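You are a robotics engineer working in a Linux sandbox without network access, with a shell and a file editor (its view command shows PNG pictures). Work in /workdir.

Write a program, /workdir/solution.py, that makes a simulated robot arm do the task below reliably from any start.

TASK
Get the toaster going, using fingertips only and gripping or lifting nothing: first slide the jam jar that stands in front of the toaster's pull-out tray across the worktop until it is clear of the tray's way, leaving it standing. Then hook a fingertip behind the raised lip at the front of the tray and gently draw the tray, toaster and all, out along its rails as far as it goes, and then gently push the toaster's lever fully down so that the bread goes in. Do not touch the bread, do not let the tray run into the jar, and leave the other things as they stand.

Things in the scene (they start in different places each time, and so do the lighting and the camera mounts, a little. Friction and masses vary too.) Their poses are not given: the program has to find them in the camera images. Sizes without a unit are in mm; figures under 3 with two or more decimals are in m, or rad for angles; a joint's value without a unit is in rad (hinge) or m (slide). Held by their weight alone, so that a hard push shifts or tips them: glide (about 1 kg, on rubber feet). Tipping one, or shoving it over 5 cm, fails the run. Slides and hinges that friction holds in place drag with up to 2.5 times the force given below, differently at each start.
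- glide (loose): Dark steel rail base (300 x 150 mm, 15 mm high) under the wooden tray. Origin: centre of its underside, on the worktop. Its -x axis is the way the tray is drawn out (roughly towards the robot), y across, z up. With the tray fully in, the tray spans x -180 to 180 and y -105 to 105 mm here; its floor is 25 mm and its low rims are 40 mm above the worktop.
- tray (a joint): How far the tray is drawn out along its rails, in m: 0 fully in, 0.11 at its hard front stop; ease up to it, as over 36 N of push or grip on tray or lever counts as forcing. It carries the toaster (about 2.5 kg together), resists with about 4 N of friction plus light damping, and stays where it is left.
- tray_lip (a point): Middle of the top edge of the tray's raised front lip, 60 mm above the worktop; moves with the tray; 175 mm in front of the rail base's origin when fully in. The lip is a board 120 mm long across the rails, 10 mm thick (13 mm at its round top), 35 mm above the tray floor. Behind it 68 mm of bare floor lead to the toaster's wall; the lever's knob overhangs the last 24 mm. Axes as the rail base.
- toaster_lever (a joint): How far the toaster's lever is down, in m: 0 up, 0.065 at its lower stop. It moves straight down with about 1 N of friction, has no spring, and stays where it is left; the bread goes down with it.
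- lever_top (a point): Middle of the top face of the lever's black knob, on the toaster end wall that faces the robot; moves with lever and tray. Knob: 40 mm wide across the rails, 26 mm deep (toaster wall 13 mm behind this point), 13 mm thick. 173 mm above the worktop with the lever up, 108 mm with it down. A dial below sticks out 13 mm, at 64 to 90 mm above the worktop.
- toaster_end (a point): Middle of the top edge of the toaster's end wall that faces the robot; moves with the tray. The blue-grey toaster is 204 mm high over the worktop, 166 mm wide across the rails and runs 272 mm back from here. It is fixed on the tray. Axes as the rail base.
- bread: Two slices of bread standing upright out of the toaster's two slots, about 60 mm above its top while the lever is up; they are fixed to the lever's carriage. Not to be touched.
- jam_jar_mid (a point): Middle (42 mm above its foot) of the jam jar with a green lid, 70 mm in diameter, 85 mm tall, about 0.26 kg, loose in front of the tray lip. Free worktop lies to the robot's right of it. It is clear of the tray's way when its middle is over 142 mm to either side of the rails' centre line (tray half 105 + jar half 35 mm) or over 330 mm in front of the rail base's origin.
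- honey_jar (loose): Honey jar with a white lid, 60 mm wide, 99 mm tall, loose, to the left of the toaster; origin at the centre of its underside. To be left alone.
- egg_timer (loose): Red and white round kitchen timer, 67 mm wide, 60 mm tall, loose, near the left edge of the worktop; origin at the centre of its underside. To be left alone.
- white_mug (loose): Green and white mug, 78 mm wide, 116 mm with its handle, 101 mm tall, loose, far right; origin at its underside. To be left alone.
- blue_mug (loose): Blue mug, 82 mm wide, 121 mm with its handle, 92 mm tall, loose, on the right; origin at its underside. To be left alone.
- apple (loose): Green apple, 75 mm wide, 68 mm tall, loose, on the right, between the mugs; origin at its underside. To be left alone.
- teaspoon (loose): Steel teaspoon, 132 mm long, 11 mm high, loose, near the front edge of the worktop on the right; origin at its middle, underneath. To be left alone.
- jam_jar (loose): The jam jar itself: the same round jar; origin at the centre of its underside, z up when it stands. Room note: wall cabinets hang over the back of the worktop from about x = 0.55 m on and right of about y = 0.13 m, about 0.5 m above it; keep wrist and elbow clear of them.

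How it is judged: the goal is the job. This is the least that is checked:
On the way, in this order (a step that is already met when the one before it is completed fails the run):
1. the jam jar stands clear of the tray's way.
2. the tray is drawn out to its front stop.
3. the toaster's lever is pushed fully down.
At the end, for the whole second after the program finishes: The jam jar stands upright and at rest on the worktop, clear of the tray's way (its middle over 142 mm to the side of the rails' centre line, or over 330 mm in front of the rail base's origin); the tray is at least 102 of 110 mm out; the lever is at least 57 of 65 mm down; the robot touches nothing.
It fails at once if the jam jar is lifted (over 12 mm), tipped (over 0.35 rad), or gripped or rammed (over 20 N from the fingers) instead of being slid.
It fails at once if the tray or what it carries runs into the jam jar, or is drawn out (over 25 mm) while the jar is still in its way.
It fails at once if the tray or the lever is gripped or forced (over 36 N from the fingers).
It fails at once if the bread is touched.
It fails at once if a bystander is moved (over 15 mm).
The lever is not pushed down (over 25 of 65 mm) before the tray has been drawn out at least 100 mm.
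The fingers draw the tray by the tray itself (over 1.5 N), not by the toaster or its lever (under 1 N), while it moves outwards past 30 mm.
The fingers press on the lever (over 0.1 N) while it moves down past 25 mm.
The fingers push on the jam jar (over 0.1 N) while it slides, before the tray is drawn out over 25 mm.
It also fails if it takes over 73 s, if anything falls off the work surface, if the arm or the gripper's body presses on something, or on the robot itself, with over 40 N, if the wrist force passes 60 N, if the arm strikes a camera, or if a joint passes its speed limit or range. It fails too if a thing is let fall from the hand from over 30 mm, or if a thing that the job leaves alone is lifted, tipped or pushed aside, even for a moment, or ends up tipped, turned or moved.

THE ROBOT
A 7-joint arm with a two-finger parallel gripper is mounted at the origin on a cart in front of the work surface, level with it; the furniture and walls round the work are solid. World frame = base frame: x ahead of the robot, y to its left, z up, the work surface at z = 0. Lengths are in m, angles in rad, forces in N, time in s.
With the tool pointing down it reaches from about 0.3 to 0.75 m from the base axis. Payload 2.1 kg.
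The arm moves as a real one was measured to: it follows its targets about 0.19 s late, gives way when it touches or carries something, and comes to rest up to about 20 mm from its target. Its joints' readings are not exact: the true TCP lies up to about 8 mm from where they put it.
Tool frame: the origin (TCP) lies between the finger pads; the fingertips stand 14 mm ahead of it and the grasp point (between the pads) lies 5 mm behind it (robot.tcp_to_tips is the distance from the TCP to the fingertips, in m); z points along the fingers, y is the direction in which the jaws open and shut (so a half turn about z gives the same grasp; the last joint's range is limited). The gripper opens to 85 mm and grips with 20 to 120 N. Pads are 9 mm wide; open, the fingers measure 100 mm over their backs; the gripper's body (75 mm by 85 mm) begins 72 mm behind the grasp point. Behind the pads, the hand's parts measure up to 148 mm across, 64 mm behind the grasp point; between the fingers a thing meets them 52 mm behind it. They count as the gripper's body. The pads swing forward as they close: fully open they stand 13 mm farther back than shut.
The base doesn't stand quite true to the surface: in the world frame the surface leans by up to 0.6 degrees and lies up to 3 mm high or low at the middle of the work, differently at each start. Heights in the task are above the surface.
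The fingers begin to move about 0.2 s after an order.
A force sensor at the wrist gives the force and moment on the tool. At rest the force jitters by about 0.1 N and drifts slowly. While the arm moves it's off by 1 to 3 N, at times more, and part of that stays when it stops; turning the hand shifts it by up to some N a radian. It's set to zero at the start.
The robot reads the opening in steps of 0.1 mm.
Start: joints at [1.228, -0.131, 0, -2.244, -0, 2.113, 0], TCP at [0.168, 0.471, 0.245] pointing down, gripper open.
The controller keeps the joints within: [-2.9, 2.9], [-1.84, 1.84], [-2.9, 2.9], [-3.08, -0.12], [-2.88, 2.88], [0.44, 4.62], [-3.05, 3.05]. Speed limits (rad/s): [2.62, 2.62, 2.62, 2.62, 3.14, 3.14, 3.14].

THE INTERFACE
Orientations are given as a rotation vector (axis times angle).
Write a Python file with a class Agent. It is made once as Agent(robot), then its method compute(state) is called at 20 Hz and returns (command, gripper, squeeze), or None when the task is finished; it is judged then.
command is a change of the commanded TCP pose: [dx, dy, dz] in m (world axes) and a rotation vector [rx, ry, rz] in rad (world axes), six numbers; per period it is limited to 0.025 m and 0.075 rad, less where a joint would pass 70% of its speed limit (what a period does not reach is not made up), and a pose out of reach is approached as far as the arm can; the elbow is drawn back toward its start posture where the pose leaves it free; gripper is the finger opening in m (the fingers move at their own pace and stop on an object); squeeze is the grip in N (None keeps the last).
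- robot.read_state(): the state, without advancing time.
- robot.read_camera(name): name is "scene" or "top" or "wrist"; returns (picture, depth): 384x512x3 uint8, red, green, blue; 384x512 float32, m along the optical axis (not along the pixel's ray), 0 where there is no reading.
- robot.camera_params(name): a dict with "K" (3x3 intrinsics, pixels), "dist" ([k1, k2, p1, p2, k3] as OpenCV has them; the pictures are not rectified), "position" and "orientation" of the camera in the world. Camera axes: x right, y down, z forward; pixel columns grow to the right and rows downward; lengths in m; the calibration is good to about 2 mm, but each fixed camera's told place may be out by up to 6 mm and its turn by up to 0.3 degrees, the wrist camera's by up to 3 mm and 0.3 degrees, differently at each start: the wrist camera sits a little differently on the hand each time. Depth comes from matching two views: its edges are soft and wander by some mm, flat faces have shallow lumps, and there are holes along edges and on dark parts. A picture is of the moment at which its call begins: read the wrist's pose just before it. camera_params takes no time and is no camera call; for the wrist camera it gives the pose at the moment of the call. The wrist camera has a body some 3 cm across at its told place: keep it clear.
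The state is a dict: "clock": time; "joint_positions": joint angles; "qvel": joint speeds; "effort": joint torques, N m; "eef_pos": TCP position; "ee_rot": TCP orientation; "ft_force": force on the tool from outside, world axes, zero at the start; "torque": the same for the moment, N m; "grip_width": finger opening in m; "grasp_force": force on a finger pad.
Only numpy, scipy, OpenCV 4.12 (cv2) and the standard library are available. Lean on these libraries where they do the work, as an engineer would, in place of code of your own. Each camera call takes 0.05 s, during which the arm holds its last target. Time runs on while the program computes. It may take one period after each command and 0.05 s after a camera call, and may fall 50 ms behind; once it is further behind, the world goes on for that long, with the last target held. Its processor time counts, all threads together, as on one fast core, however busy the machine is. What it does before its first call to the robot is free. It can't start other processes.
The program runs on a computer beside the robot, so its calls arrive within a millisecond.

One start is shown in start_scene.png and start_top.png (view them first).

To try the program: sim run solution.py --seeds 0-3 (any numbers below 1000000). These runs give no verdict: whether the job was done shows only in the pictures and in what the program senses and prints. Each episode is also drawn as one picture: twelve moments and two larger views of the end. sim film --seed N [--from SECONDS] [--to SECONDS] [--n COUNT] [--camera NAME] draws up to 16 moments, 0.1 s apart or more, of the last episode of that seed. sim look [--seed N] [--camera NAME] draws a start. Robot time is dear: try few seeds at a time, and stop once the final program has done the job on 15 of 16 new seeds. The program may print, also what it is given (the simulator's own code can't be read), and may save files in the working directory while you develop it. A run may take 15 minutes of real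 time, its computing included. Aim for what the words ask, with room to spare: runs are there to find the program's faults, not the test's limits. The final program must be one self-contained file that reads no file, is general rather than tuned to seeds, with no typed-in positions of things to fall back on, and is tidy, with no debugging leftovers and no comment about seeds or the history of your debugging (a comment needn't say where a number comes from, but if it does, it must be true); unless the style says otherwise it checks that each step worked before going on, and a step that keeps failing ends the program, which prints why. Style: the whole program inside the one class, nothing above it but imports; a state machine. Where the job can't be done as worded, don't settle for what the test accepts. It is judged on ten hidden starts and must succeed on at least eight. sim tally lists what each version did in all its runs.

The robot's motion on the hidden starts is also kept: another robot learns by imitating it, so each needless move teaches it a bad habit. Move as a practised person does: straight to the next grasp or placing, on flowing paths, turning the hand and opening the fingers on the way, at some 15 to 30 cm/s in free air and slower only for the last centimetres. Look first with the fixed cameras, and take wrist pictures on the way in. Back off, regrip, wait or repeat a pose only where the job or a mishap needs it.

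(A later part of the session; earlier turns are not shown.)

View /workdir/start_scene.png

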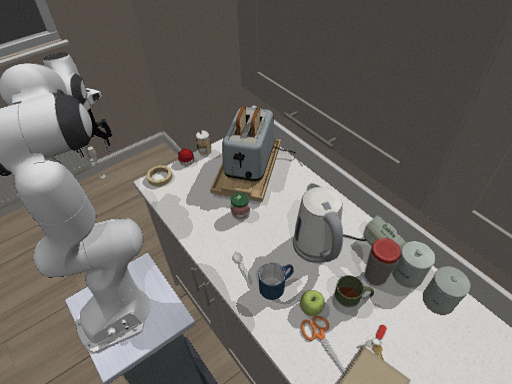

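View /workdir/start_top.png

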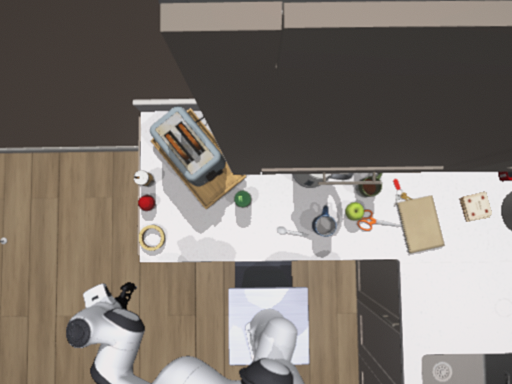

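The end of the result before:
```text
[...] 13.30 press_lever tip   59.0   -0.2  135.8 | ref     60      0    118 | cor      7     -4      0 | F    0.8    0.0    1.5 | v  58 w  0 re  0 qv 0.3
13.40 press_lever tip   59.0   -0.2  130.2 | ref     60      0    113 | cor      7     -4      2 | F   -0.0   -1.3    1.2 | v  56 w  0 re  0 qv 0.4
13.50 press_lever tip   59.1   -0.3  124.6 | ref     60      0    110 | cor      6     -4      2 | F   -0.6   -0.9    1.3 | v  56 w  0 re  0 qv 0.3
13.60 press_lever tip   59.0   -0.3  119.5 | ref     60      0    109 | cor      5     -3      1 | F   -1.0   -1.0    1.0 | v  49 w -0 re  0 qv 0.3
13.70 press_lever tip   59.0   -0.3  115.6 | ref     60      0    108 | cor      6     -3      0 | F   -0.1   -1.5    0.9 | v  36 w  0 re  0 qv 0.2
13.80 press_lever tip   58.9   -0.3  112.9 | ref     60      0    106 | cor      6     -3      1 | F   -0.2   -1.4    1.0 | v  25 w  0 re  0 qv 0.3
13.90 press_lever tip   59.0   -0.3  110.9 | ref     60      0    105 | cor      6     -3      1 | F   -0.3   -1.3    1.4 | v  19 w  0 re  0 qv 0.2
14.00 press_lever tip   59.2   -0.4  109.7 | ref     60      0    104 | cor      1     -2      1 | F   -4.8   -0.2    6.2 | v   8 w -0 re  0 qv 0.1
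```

```bash
cd /workdir; cat -n solution.py | sed -n 1,420p
```

```text
     1	import cv2
     2	import numpy as np
     3	from scipy.interpolate import BSpline
     4	from scipy.optimize import least_squares
     5	from scipy.spatial.transform import Rotation
     6	
     7	
     8	class Agent:
     9	    """Slides the jam jar aside, draws the toaster's tray out and presses its lever.
    10	
    11	    States: survey, reach_jar, push_jar, reach_lip, pull_tray, reach_lever, press_lever,
    12	    withdraw. Each has a plan_ method, called on entry, and a run_ method, called every
    13	    period, which returns the name of the next state or None to stay.
    14	
    15	    Places are given in the tray frame (back, left, up): its origin lies on the worktop
    16	    under the middle of the lip, and "back" runs along the rails towards the toaster.
    17	    Paths are those of the point between the fingertips. Units are m, rad, N and s.
    18	    """
    19	
    20	    # The things.
    21	    JAR_RADIUS = 0.035
    22	    JAR_HEIGHT = 0.085
    23	    TRAY_HALF_WIDTH = 0.105
    24	    TRAY_FRONT = -0.005
    25	    TRAY_RIM_MIDDLE = 0.101
    26	    TRAY_TRAVEL = 0.110
    27	    TOASTER_FRONT = 0.073
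    28	    TOASTER_LENGTH = 0.272
    29	    TOASTER_WIDTH = 0.166
    30	    TOASTER_HEIGHT = 0.204
    31	    KNOB_BACK = 0.060
    32	    KNOB_HEIGHT = 0.173
    33	    LEVER_TRAVEL = 0.065
    34	
    35	    # The hand leans back at each job, so that only the fingertips come near the thing.
    36	    PUSH_LEAN = 0.35
    37	    HOOK_LEAN = 0.30
    38	    PRESS_LEAN = 0.44
    39	    PUSH_OPENING = 0.040    # two fingertips, apart, keep the round jar on course
    40	    PUSH_REACH = 0.033      # from the fingertips to the middle of the jar they push
    41	    PUSH_HEIGHT = 0.020
    42	    PUSH_SLANT = 0.05       # away from the tray's front
    43	    JAR_GOAL = 0.172        # to the right of the rails' centre line
    44	    JAR_CLEAR = 0.150
    45	    HOOK_HEIGHT = 0.039
    46	    HOOK_TOUCH = 0.018      # "back" of the fingertips when they bear on the lip
    47	    HOOK_GAP = 0.012
    48	    HOOK_BEARING = 0.45     # downward force per N of pull, so that the rail base keeps its grip
    49	    SQUEEZE = 20.0
    50	
    51	    # The arm: its links (a, d, alpha; the last ends at the fingertips), and the springs and
    52	    # joint friction that were fitted to its recorded motion.
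    53	    LINKS = [(0, 0.333, 0), (0, 0, -np.pi / 2), (0, 0.316, np.pi / 2), (0.0825, 0, np.pi / 2),
    54	             (-0.0825, 0.384, -np.pi / 2), (0, 0, np.pi / 2), (0.088, 0.298, np.pi / 2)]
    55	    JOINT_STIFFNESS = np.diag([57.0, 43.0, 72.0, 36.0, 50.0, 36.0, 14.0])
    56	    HAND_STIFFNESS = np.diag([300.0, 300.0, 300.0, 11.0, 11.0, 11.0])
    57	    JOINT_FRICTION = np.array([0.8, 1.0, 0.7, 1.3, 1.2, 1.6, 0.5])
    58	    PERIOD = 0.05
    59	    LAG = 0.19
    60	    INERTIA_LEAD = 0.010    # s^2, times the path's acceleration
    61	    P_GAIN = 0.4
    62	    I_GAIN = 1.2
    63	    FORCE_GAIN = 0.001      # m/s per N of unwanted force across a stroke
    64	
    65	    # Speeds and forces.
    66	    AIR_SPEED = 0.26
    67	    ACCELERATION = 0.5
    68	    TURN_RATE = 1.3
    69	    STOP_FORCE = 2.5        # above the sliding drag
    70	    BUMP_FORCE = 10.0
    71	    PULL_FORCE_LIMIT = 22.0
    72	    PRESS_FORCE_LIMIT = 14.0
    73	    MAX_RETRIES = 2
    74	
    75	    def __init__(self, robot):
    76	        self.robot = robot
    77	        self.rays = {name: self.pixel_rays(name) for name in ("top", "scene", "wrist")}
    78	        self.state = None
    79	        self.retries = {}
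    80	        self.opening = self.PUSH_OPENING
    81	        self.way_out = []
    82	        self.looks = []
    83	        self.trim = np.zeros(6)
    84	        self.twist = np.zeros(6)
    85	        self.stroke = None
    86	        self.drags = {}
    87	        self.unloaded_at = 0.0
    88	        self.jar_checked = False
    89	        self.lip_at_start = None
    90	
    91	    # ------------------------------------------------------------------ state machine
    92	
    93	    def compute(self, state):
    94	        self.sense(state)
    95	        if self.state is None:
    96	            self.sent_position, self.sent_rotation = state["eef_pos"].copy(), self.rotation
    97	            self.restart_reference()
    98	            self.enter("survey")
    99	        following = getattr(self, "run_" + self.state)()
   100	        if following == "end":
   101	            return None
   102	        if following:
   103	            self.enter(following)
   104	        return self.servo(), self.opening, self.SQUEEZE
   105	
   106	    def enter(self, name):
   107	        self.state, self.looks = name, []
   108	        getattr(self, "plan_" + name)()
   109	
   110	    def retry(self, name, reason):
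   111	        """Goes to the state that repeats a failed step, or ends if it keeps failing."""
   112	        self.retries[name] = self.retries.get(name, 0) + 1
   113	        if self.retries[name] > self.MAX_RETRIES:
   114	            print(f"Giving up: {reason}.")
   115	            return "end"
   116	        print(f"Trying again: {reason}.")
   117	        return name
   118	
   119	    def plan_survey(self):
   120	        self.hold()
   121	
   122	    def run_survey(self):
   123	        if not self.survey():
   124	            return self.retry("survey", "the fixed cameras do not show the toaster and the jar")
   125	        return "reach_jar"
   126	
   127	    def plan_reach_jar(self):
   128	        self.opening = self.PUSH_OPENING
   129	        ahead, up = self.push_direction(), self.axes[:, 2]
   130	        start = self.push_start()
   131	        self.plan_path([start - 0.08 * ahead + 0.09 * up, start - 0.03 * ahead, start],
   132	                       {0.0: 0.05, 0.02: 0.07, 0.12: self.AIR_SPEED},
   133	                       self.hand_rotation(ahead, self.PUSH_LEAN))
   134	        self.looks = [0.09, 0.035]
   135	
   136	    def run_reach_jar(self):
   137	        if self.bumped():
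   138	            return self.retry("reach_jar", "the hand met something on its way to the jar")
   139	        if self.look_due():
   140	            planned = self.push_start()
   141	            points = self.wrist_points()
   142	            self.sight_tray(points)
   143	            if not self.sight_jar(points):
   144	                return self.retry("reach_jar", "the wrist camera does not show the jar")
   145	            self.shift_path(self.push_start() - planned)
   146	        return "push_jar" if self.path_done() else None
   147	
   148	    def plan_push_jar(self):
   149	        ahead = self.push_direction()
   150	        distance = (self.JAR_GOAL + self.to_tray(self.jar)[1]) / np.cos(self.PUSH_SLANT)
   151	        self.jar = self.jar + distance * ahead
   152	        end = self.jar - self.PUSH_REACH * ahead + self.PUSH_HEIGHT * self.axes[:, 2]
   153	        self.plan_path([end], {0.0: 0.0, 0.001: 0.04, 0.025: 0.10,
   154	                               max(distance - 0.02, 0.031): 0.10, max(distance, 0.032): 0.05})
   155	
   156	    def run_push_jar(self):
   157	        ahead, up = self.push_direction(), self.axes[:, 2]
   158	        if np.linalg.norm(self.force) > self.BUMP_FORCE:
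   159	            print("Giving up: the jar does not slide freely.")
   160	            return "end"
   161	        if not self.path_done():
   162	            return None
   163	        self.way_out = [self.reference - 0.02 * ahead + 0.01 * up,
   164	                        self.reference - 0.05 * ahead + 0.10 * up]
   165	        self.jar_checked = False
   166	        return "reach_lip"
   167	
   168	    def plan_reach_lip(self):
   169	        hand = self.hand_rotation(self.axes[:, 0], self.HOOK_LEAN)
   170	        fingers, hook = hand.apply([0, 0, 1]), self.hook_point()
   171	        self.plan_path([hook - 0.09 * fingers, hook],
   172	                       {0.0: 0.0, 0.001: 0.04, 0.03: 0.08, 0.10: self.AIR_SPEED}, hand)
   173	        self.looks = [0.055] if self.jar_checked else [self.remaining[0] - 0.04, 0.055]
   174	
   175	    def run_reach_lip(self):
   176	        if self.bumped():
   177	            return self.retry("reach_lip", "the hand met something on its way to the lip")
   178	        if self.look_due():
   179	            planned = self.hook_point()
   180	            points = self.wrist_points()
   181	            if not self.jar_checked:
   182	                self.jar_checked, self.opening = True, 0.0
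   183	                if not self.sight_jar(points):
   184	                    print("Giving up: the jar is not standing where it was pushed.")
   185	                    return "end"
   186	            elif not self.sight_tray(points):
   187	                return self.retry("reach_lip", "the wrist camera does not show the tray")
   188	            if -self.to_tray(self.jar)[1] < self.JAR_CLEAR:
   189	                self.way_out = [self.to_world(self.to_tray(self.jar)[0], self.to_tray(self.reference)[1],
   190	                                              self.JAR_HEIGHT + 0.05)]
   191	                return self.retry("reach_jar", "the jar is still in the tray's way")
   192	            self.shift_path(self.hook_point() - planned)
   193	        if not self.path_done():
   194	            return None
   195	        print(f"The jar stands {-1000 * self.to_tray(self.jar)[1]:.0f} mm off the centre line.")
   196	        return "pull_tray"
   197	
   198	    def plan_pull_tray(self):
   199	        if self.lip_at_start is None:
   200	            self.lip_at_start = self.origin
   201	        touch = self.to_world(self.HOOK_TOUCH, 0.0, self.HOOK_HEIGHT)
   202	        self.plan_stroke(touch, -self.axes[:, 0], self.TRAY_TRAVEL - self.tray_drawn(), slack=0.015,
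   203	                         speed=0.075, creep=0.02, force_limit=self.PULL_FORCE_LIMIT,
   204	                         bearing=-self.HOOK_BEARING * self.axes[:, 2])
   205	
   206	    def run_pull_tray(self):
   207	        outcome = self.run_stroke()
   208	        if outcome is None:
   209	            return None
   210	        back, up = self.axes[:, 0], self.axes[:, 2]
   211	        self.origin = self.origin - max(self.travels[-1], 0.0) * back
   212	        self.way_out = [self.reference + 0.006 * back, self.reference - 0.004 * back + 0.07 * up]
   213	        if outcome in ("jammed", "slipped"):
   214	            return self.retry("reach_lip", f"the pull {outcome} at {1000 * self.travels[-1]:.0f} mm")
   215	        if outcome == "overran":
   216	            print("The tray went its full way with no firm stop: the rail base may have slid along.")
   217	        return "reach_lever"
   218	
   219	    def plan_reach_lever(self):
   220	        self.plan_path([self.to_world(0.010, 0.0, self.KNOB_HEIGHT + 0.030),
   221	                        self.to_world(self.KNOB_BACK, 0.0, self.KNOB_HEIGHT + 0.030),
   222	                        self.knob_point() + 0.008 * self.axes[:, 2]],
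   223	                       {0.0: 0.04, 0.02: 0.06, 0.10: 0.22},
   224	                       self.hand_rotation(self.axes[:, 0], self.PRESS_LEAN))
   225	        self.looks = [0.085]
   226	
   227	    def run_reach_lever(self):
   228	        if self.bumped():
   229	            return self.retry("reach_lever", "the hand met something on its way to the lever")
   230	        if self.look_due():
   231	            planned = self.knob_point()
   232	            if not self.sight_tray(self.wrist_points()):
   233	                return self.retry("reach_lever", "the wrist camera does not show the tray")
   234	            if (self.knob_point() - planned) @ self.axes[:, 0] > 0.007:
   235	                return self.retry("reach_lip", "the tray is not where its stop was felt")
   236	            self.drawn_at_stop = self.tray_drawn()
   237	            print(f"The tray is at its stop, drawn by {1000 * self.drawn_at_stop:.0f} mm.")
   238	            self.shift_path(self.knob_point() - planned)
   239	        return "press_lever" if self.path_done() else None
   240	
   241	    def plan_press_lever(self):
   242	        self.plan_stroke(self.knob_point(), -self.axes[:, 2], self.LEVER_TRAVEL, slack=0.005,
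   243	                         speed=0.06, creep=0.012, force_limit=self.PRESS_FORCE_LIMIT, bearing=np.zeros(3))
   244	
   245	    def run_press_lever(self):
   246	        outcome = self.run_stroke()
   247	        if outcome is None:
   248	            return None
   249	        self.way_out = [self.reference + self.axes @ [-0.008, 0.0, 0.018]]
   250	        if outcome != "stop":
   251	            return self.retry("reach_lever", f"the press {outcome} at {1000 * self.travels[-1]:.0f} mm")
   252	        print(f"The lever is at its stop, {1000 * self.travels[-1]:.0f} mm down.")
   253	        return "withdraw"
   254	
   255	    def plan_withdraw(self):
   256	        self.plan_path([self.to_world(0.02, 0.0, self.KNOB_HEIGHT - 0.015)], {0.0: 0.0, 0.001: 0.16})
   257	
   258	    def run_withdraw(self):
   259	        if not self.path_done():
   260	            return None
   261	        if self.sight_tray(self.wrist_points()) and self.tray_drawn() < self.drawn_at_stop - 0.004:
   262	            return self.retry("reach_lip", "the tray has slid back")
   263	        if self.bread_shows():
   264	            return self.retry("reach_lever", "the bread still stands out of the toaster")
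   265	        print(f"The bread is in; the tray is still drawn by {1000 * self.tray_drawn():.0f} mm.")
   266	        return "end"
   267	
   268	    # ------------------------------------------------------------------------- places
   269	
   270	    def to_world(self, back, left, up):
   271	        return self.origin + self.axes @ [back, left, up]
   272	
   273	    def to_tray(self, points):
   274	        return (points - self.origin) @ self.axes
   275	
   276	    def tray_drawn(self):
   277	        return self.to_tray(self.lip_at_start)[0]
   278	
   279	    def hand_rotation(self, ahead, lean):
   280	        """Fingers down, leaning their tips towards `ahead`, with the wrist camera behind."""
   281	        down = -self.axes[:, 2]
   282	        upright = Rotation.from_matrix(np.column_stack([ahead, np.cross(down, ahead), down]))
   283	        return upright * Rotation.from_rotvec([0.0, lean, 0.0])
   284	
   285	    def push_direction(self):
   286	        return self.axes @ [-np.sin(self.PUSH_SLANT), -np.cos(self.PUSH_SLANT), 0.0]
   287	
   288	    def push_start(self):
   289	        back, left, _ = self.to_tray(self.jar - (self.PUSH_REACH + 0.012) * self.push_direction())
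   290	        return self.to_world(back, left, self.PUSH_HEIGHT)
   291	
   292	    def hook_point(self):
   293	        return self.to_world(self.HOOK_TOUCH + self.HOOK_GAP, 0.0, self.HOOK_HEIGHT)
   294	
   295	    def knob_point(self):
   296	        return self.to_world(self.KNOB_BACK, 0.0, self.KNOB_HEIGHT + 0.002)
   297	
   298	    # ------------------------------------------------------------------------- motion
   299	
   300	    def sense(self, state):
   301	        self.clock, self.force, self.joints = state["clock"], state["ft_force"], state["joint_positions"]
   302	        self.rotation = Rotation.from_rotvec(state["ee_rot"])
   303	        self.tip = state["eef_pos"] + self.rotation.apply([0, 0, self.robot.tcp_to_tips])
   304	
   305	    def restart_reference(self):
   306	        """Takes the hand's measured pose as the start of the next path."""
   307	        self.reference, self.reference_rotation, self.twist = self.tip, self.rotation, np.zeros(6)
   308	        self.history = [(self.clock, self.tip, self.rotation)]
   309	        sent_tip = self.sent_position + self.sent_rotation.apply([0, 0, self.robot.tcp_to_tips])
   310	        self.correction = np.r_[sent_tip - self.tip,
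   311	                                (self.sent_rotation * self.rotation.inv()).as_rotvec()]
   312	
   313	    def hold(self):
   314	        self.path, self.turns = self.reference[None], [self.reference_rotation]
   315	        self.step = 0
   316	
   317	    def plan_path(self, corners, speeds, rotation=None):
   318	        """Lays a rounded path along the way out and the corners, one point per period.
   319	
   320	        `speeds` maps the distance left to go to the speed there. The hand turns to
   321	        `rotation` on the way and has finished turning shortly before the end.
   322	        """
   323	        corners = np.vstack([self.reference, *self.way_out, *corners])
   324	        self.way_out = []
   325	        degree = min(2, len(corners) - 1)
   326	        knots = np.pad(np.linspace(0, 1, len(corners) - degree + 1), degree, mode="edge")
   327	        spline, u = BSpline(knots, corners, degree), np.linspace(0, 1, 240)
   328	        curve, tangent = spline(u), spline(u, 1)
   329	        along = np.r_[0, np.cumsum(np.linalg.norm(np.diff(curve, axis=0), axis=1))]
   330	        radius = np.linalg.norm(tangent, axis=1) ** 3 / (
   331	            np.linalg.norm(np.cross(tangent, spline(u, 2)), axis=1) + 1e-9)
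   332	        limit = np.interp(along[-1] - along, list(speeds), list(speeds.values())) ** 2
   333	        limit = np.minimum(limit, self.ACCELERATION * radius)
   334	        limit[0] = self.twist[:3] @ self.twist[:3]
   335	        speed = np.sqrt((limit + 2 * self.ACCELERATION * abs(along[:, None] - along)).min(axis=1))
   336	        times = np.r_[0, np.cumsum(np.diff(along) / np.maximum((speed[1:] + speed[:-1]) / 2, 0.01))]
   337	
   338	        turn = np.zeros(3) if rotation is None else (rotation * self.reference_rotation.inv()).as_rotvec()
   339	        turn_share, turn_ramp = 0.83, 0.2
   340	        turn_time = np.linalg.norm(turn) / self.TURN_RATE / (turn_share - turn_ramp)
   341	        steps = int(np.ceil(max(times[-1], turn_time) / self.PERIOD)) + 1
   342	        phase = np.arange(1, steps + 1) / steps
   343	        turned = np.cumsum(np.interp(phase, [0, turn_ramp, turn_share - turn_ramp, turn_share], [0, 1, 1, 0]))
   344	        self.turns = Rotation.from_rotvec(np.outer(turned / turned[-1], turn)) * self.reference_rotation
   345	        self.path = spline(np.interp(phase * times[-1], times, u))
   346	        self.remaining = along[-1] - np.interp(phase * times[-1], times, along)
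   347	        self.step = 0
   348	
   349	    def shift_path(self, shift):
   350	        """Eases the rest of the path over to where a new picture puts its goal."""
   351	        count = len(self.path) - self.step
   352	        blend = np.minimum(np.arange(1, count + 1) / np.clip(count, 1, 7), 1.0)
   353	        self.path[self.step:] += np.outer(blend, shift)
   354	
   355	    def path_done(self):
   356	        return self.step >= len(self.path)
   357	
   358	    def look_due(self):
   359	        """True once as the distance left to go passes each of the marks in `looks`."""
   360	        if self.looks and (self.path_done() or self.remaining[self.step] <= self.looks[0]):
   361	            self.looks.pop(0)
   362	            return True
   363	        return False
   364	
   365	    def jacobian(self):
   366	        """Maps joint speeds to the fingertips' twist."""
   367	        frame, place, axes, places = np.eye(3), np.zeros(3), [], []
   368	        for (a, d, alpha), angle in zip(self.LINKS, self.joints):
   369	            place = place + a * frame[:, 0]
   370	            frame = frame @ Rotation.from_euler("XZ", [alpha, angle]).as_matrix()
   371	            place = place + d * frame[:, 2]
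   372	            axes.append(frame[:, 2])
   373	            places.append(place)
   374	        return np.hstack([np.cross(axes, place - np.array(places)), axes]).T
   375	
   376	    def servo(self):
   377	        """Takes the path's next point and commands it, corrected for how the arm gives way."""
   378	        twist = np.zeros(6)
   379	        if not self.path_done():
   380	            point, turn = self.path[self.step], self.turns[self.step]
   381	            twist = np.r_[point - self.reference, (turn * self.reference_rotation.inv()).as_rotvec()] / self.PERIOD
   382	            self.reference, self.reference_rotation = point, turn
   383	            self.step += 1
   384	        acceleration, self.twist = (twist - self.twist)[:3] / self.PERIOD, twist
   385	
   386	        self.history = self.history[-20:] + [(self.clock + self.PERIOD, self.reference, self.reference_rotation)]
   387	        _, due, due_rotation = min(self.history, key=lambda past: abs(self.clock - self.LAG - past[0]))
   388	        error = np.r_[due - self.tip, (due_rotation * self.rotation.inv()).as_rotvec()]
   389	
   390	        jacobian = self.jacobian()
   391	        give = jacobian @ np.linalg.inv(self.JOINT_STIFFNESS + jacobian.T @ self.HAND_STIFFNESS @ jacobian)
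   392	        lead = give @ (self.JOINT_FRICTION * np.tanh(np.linalg.pinv(jacobian) @ twist / 0.03))
   393	        lead[:3] += self.INERTIA_LEAD * np.clip(acceleration, -self.ACCELERATION, self.ACCELERATION)
   394	        if self.stroke is not None:
   395	            # Along a stroke the arm is left to yield; across it, its give is made up for.
   396	            across = np.eye(3) - np.outer(self.stroke, self.stroke)
   397	            load = max(-self.force @ self.stroke, 0.0) * (self.stroke + self.bearing)
   398	            error[:3] = across @ error[:3]
   399	            self.trim[:3] += self.FORCE_GAIN * across @ (load + self.force) * self.PERIOD
   400	            lead[:3] += across @ give[:3] @ jacobian[:3].T @ load
   401	        elif self.clock < self.unloaded_at:
   402	            error[:] = 0.0
   403	        self.trim = self.capped(self.trim + self.I_GAIN * error * self.PERIOD, 0.03, 0.15)
   404	        self.correction += self.capped(lead + self.trim + self.P_GAIN * error - self.correction, 0.006, 0.015)
   405	
   406	        rotation = Rotation.from_rotvec(self.correction[3:]) * self.reference_rotation
   407	        position = self.reference + self.correction[:3] - rotation.apply([0, 0, self.robot.tcp_to_tips])
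   408	        command = self.capped(np.r_[position - self.sent_position,
   409	                                    (rotation * self.sent_rotation.inv()).as_rotvec()], 0.024, 0.074)
   410	        self.sent_position = self.sent_position + command[:3]
   411	        self.sent_rotation = Rotation.from_rotvec(command[3:]) * self.sent_rotation
   412	        return command
   413	
   414	    @staticmethod
   415	    def capped(twist, length, angle):
   416	        return np.r_[twist[:3] * length / max(np.linalg.norm(twist[:3]), length),
   417	                     twist[3:] * angle / max(np.linalg.norm(twist[3:]), angle)]
   418	
   419	    def bumped(self):
   420	        """Notices an unexpected contact in free air, and sets the way out back along the path."""
```

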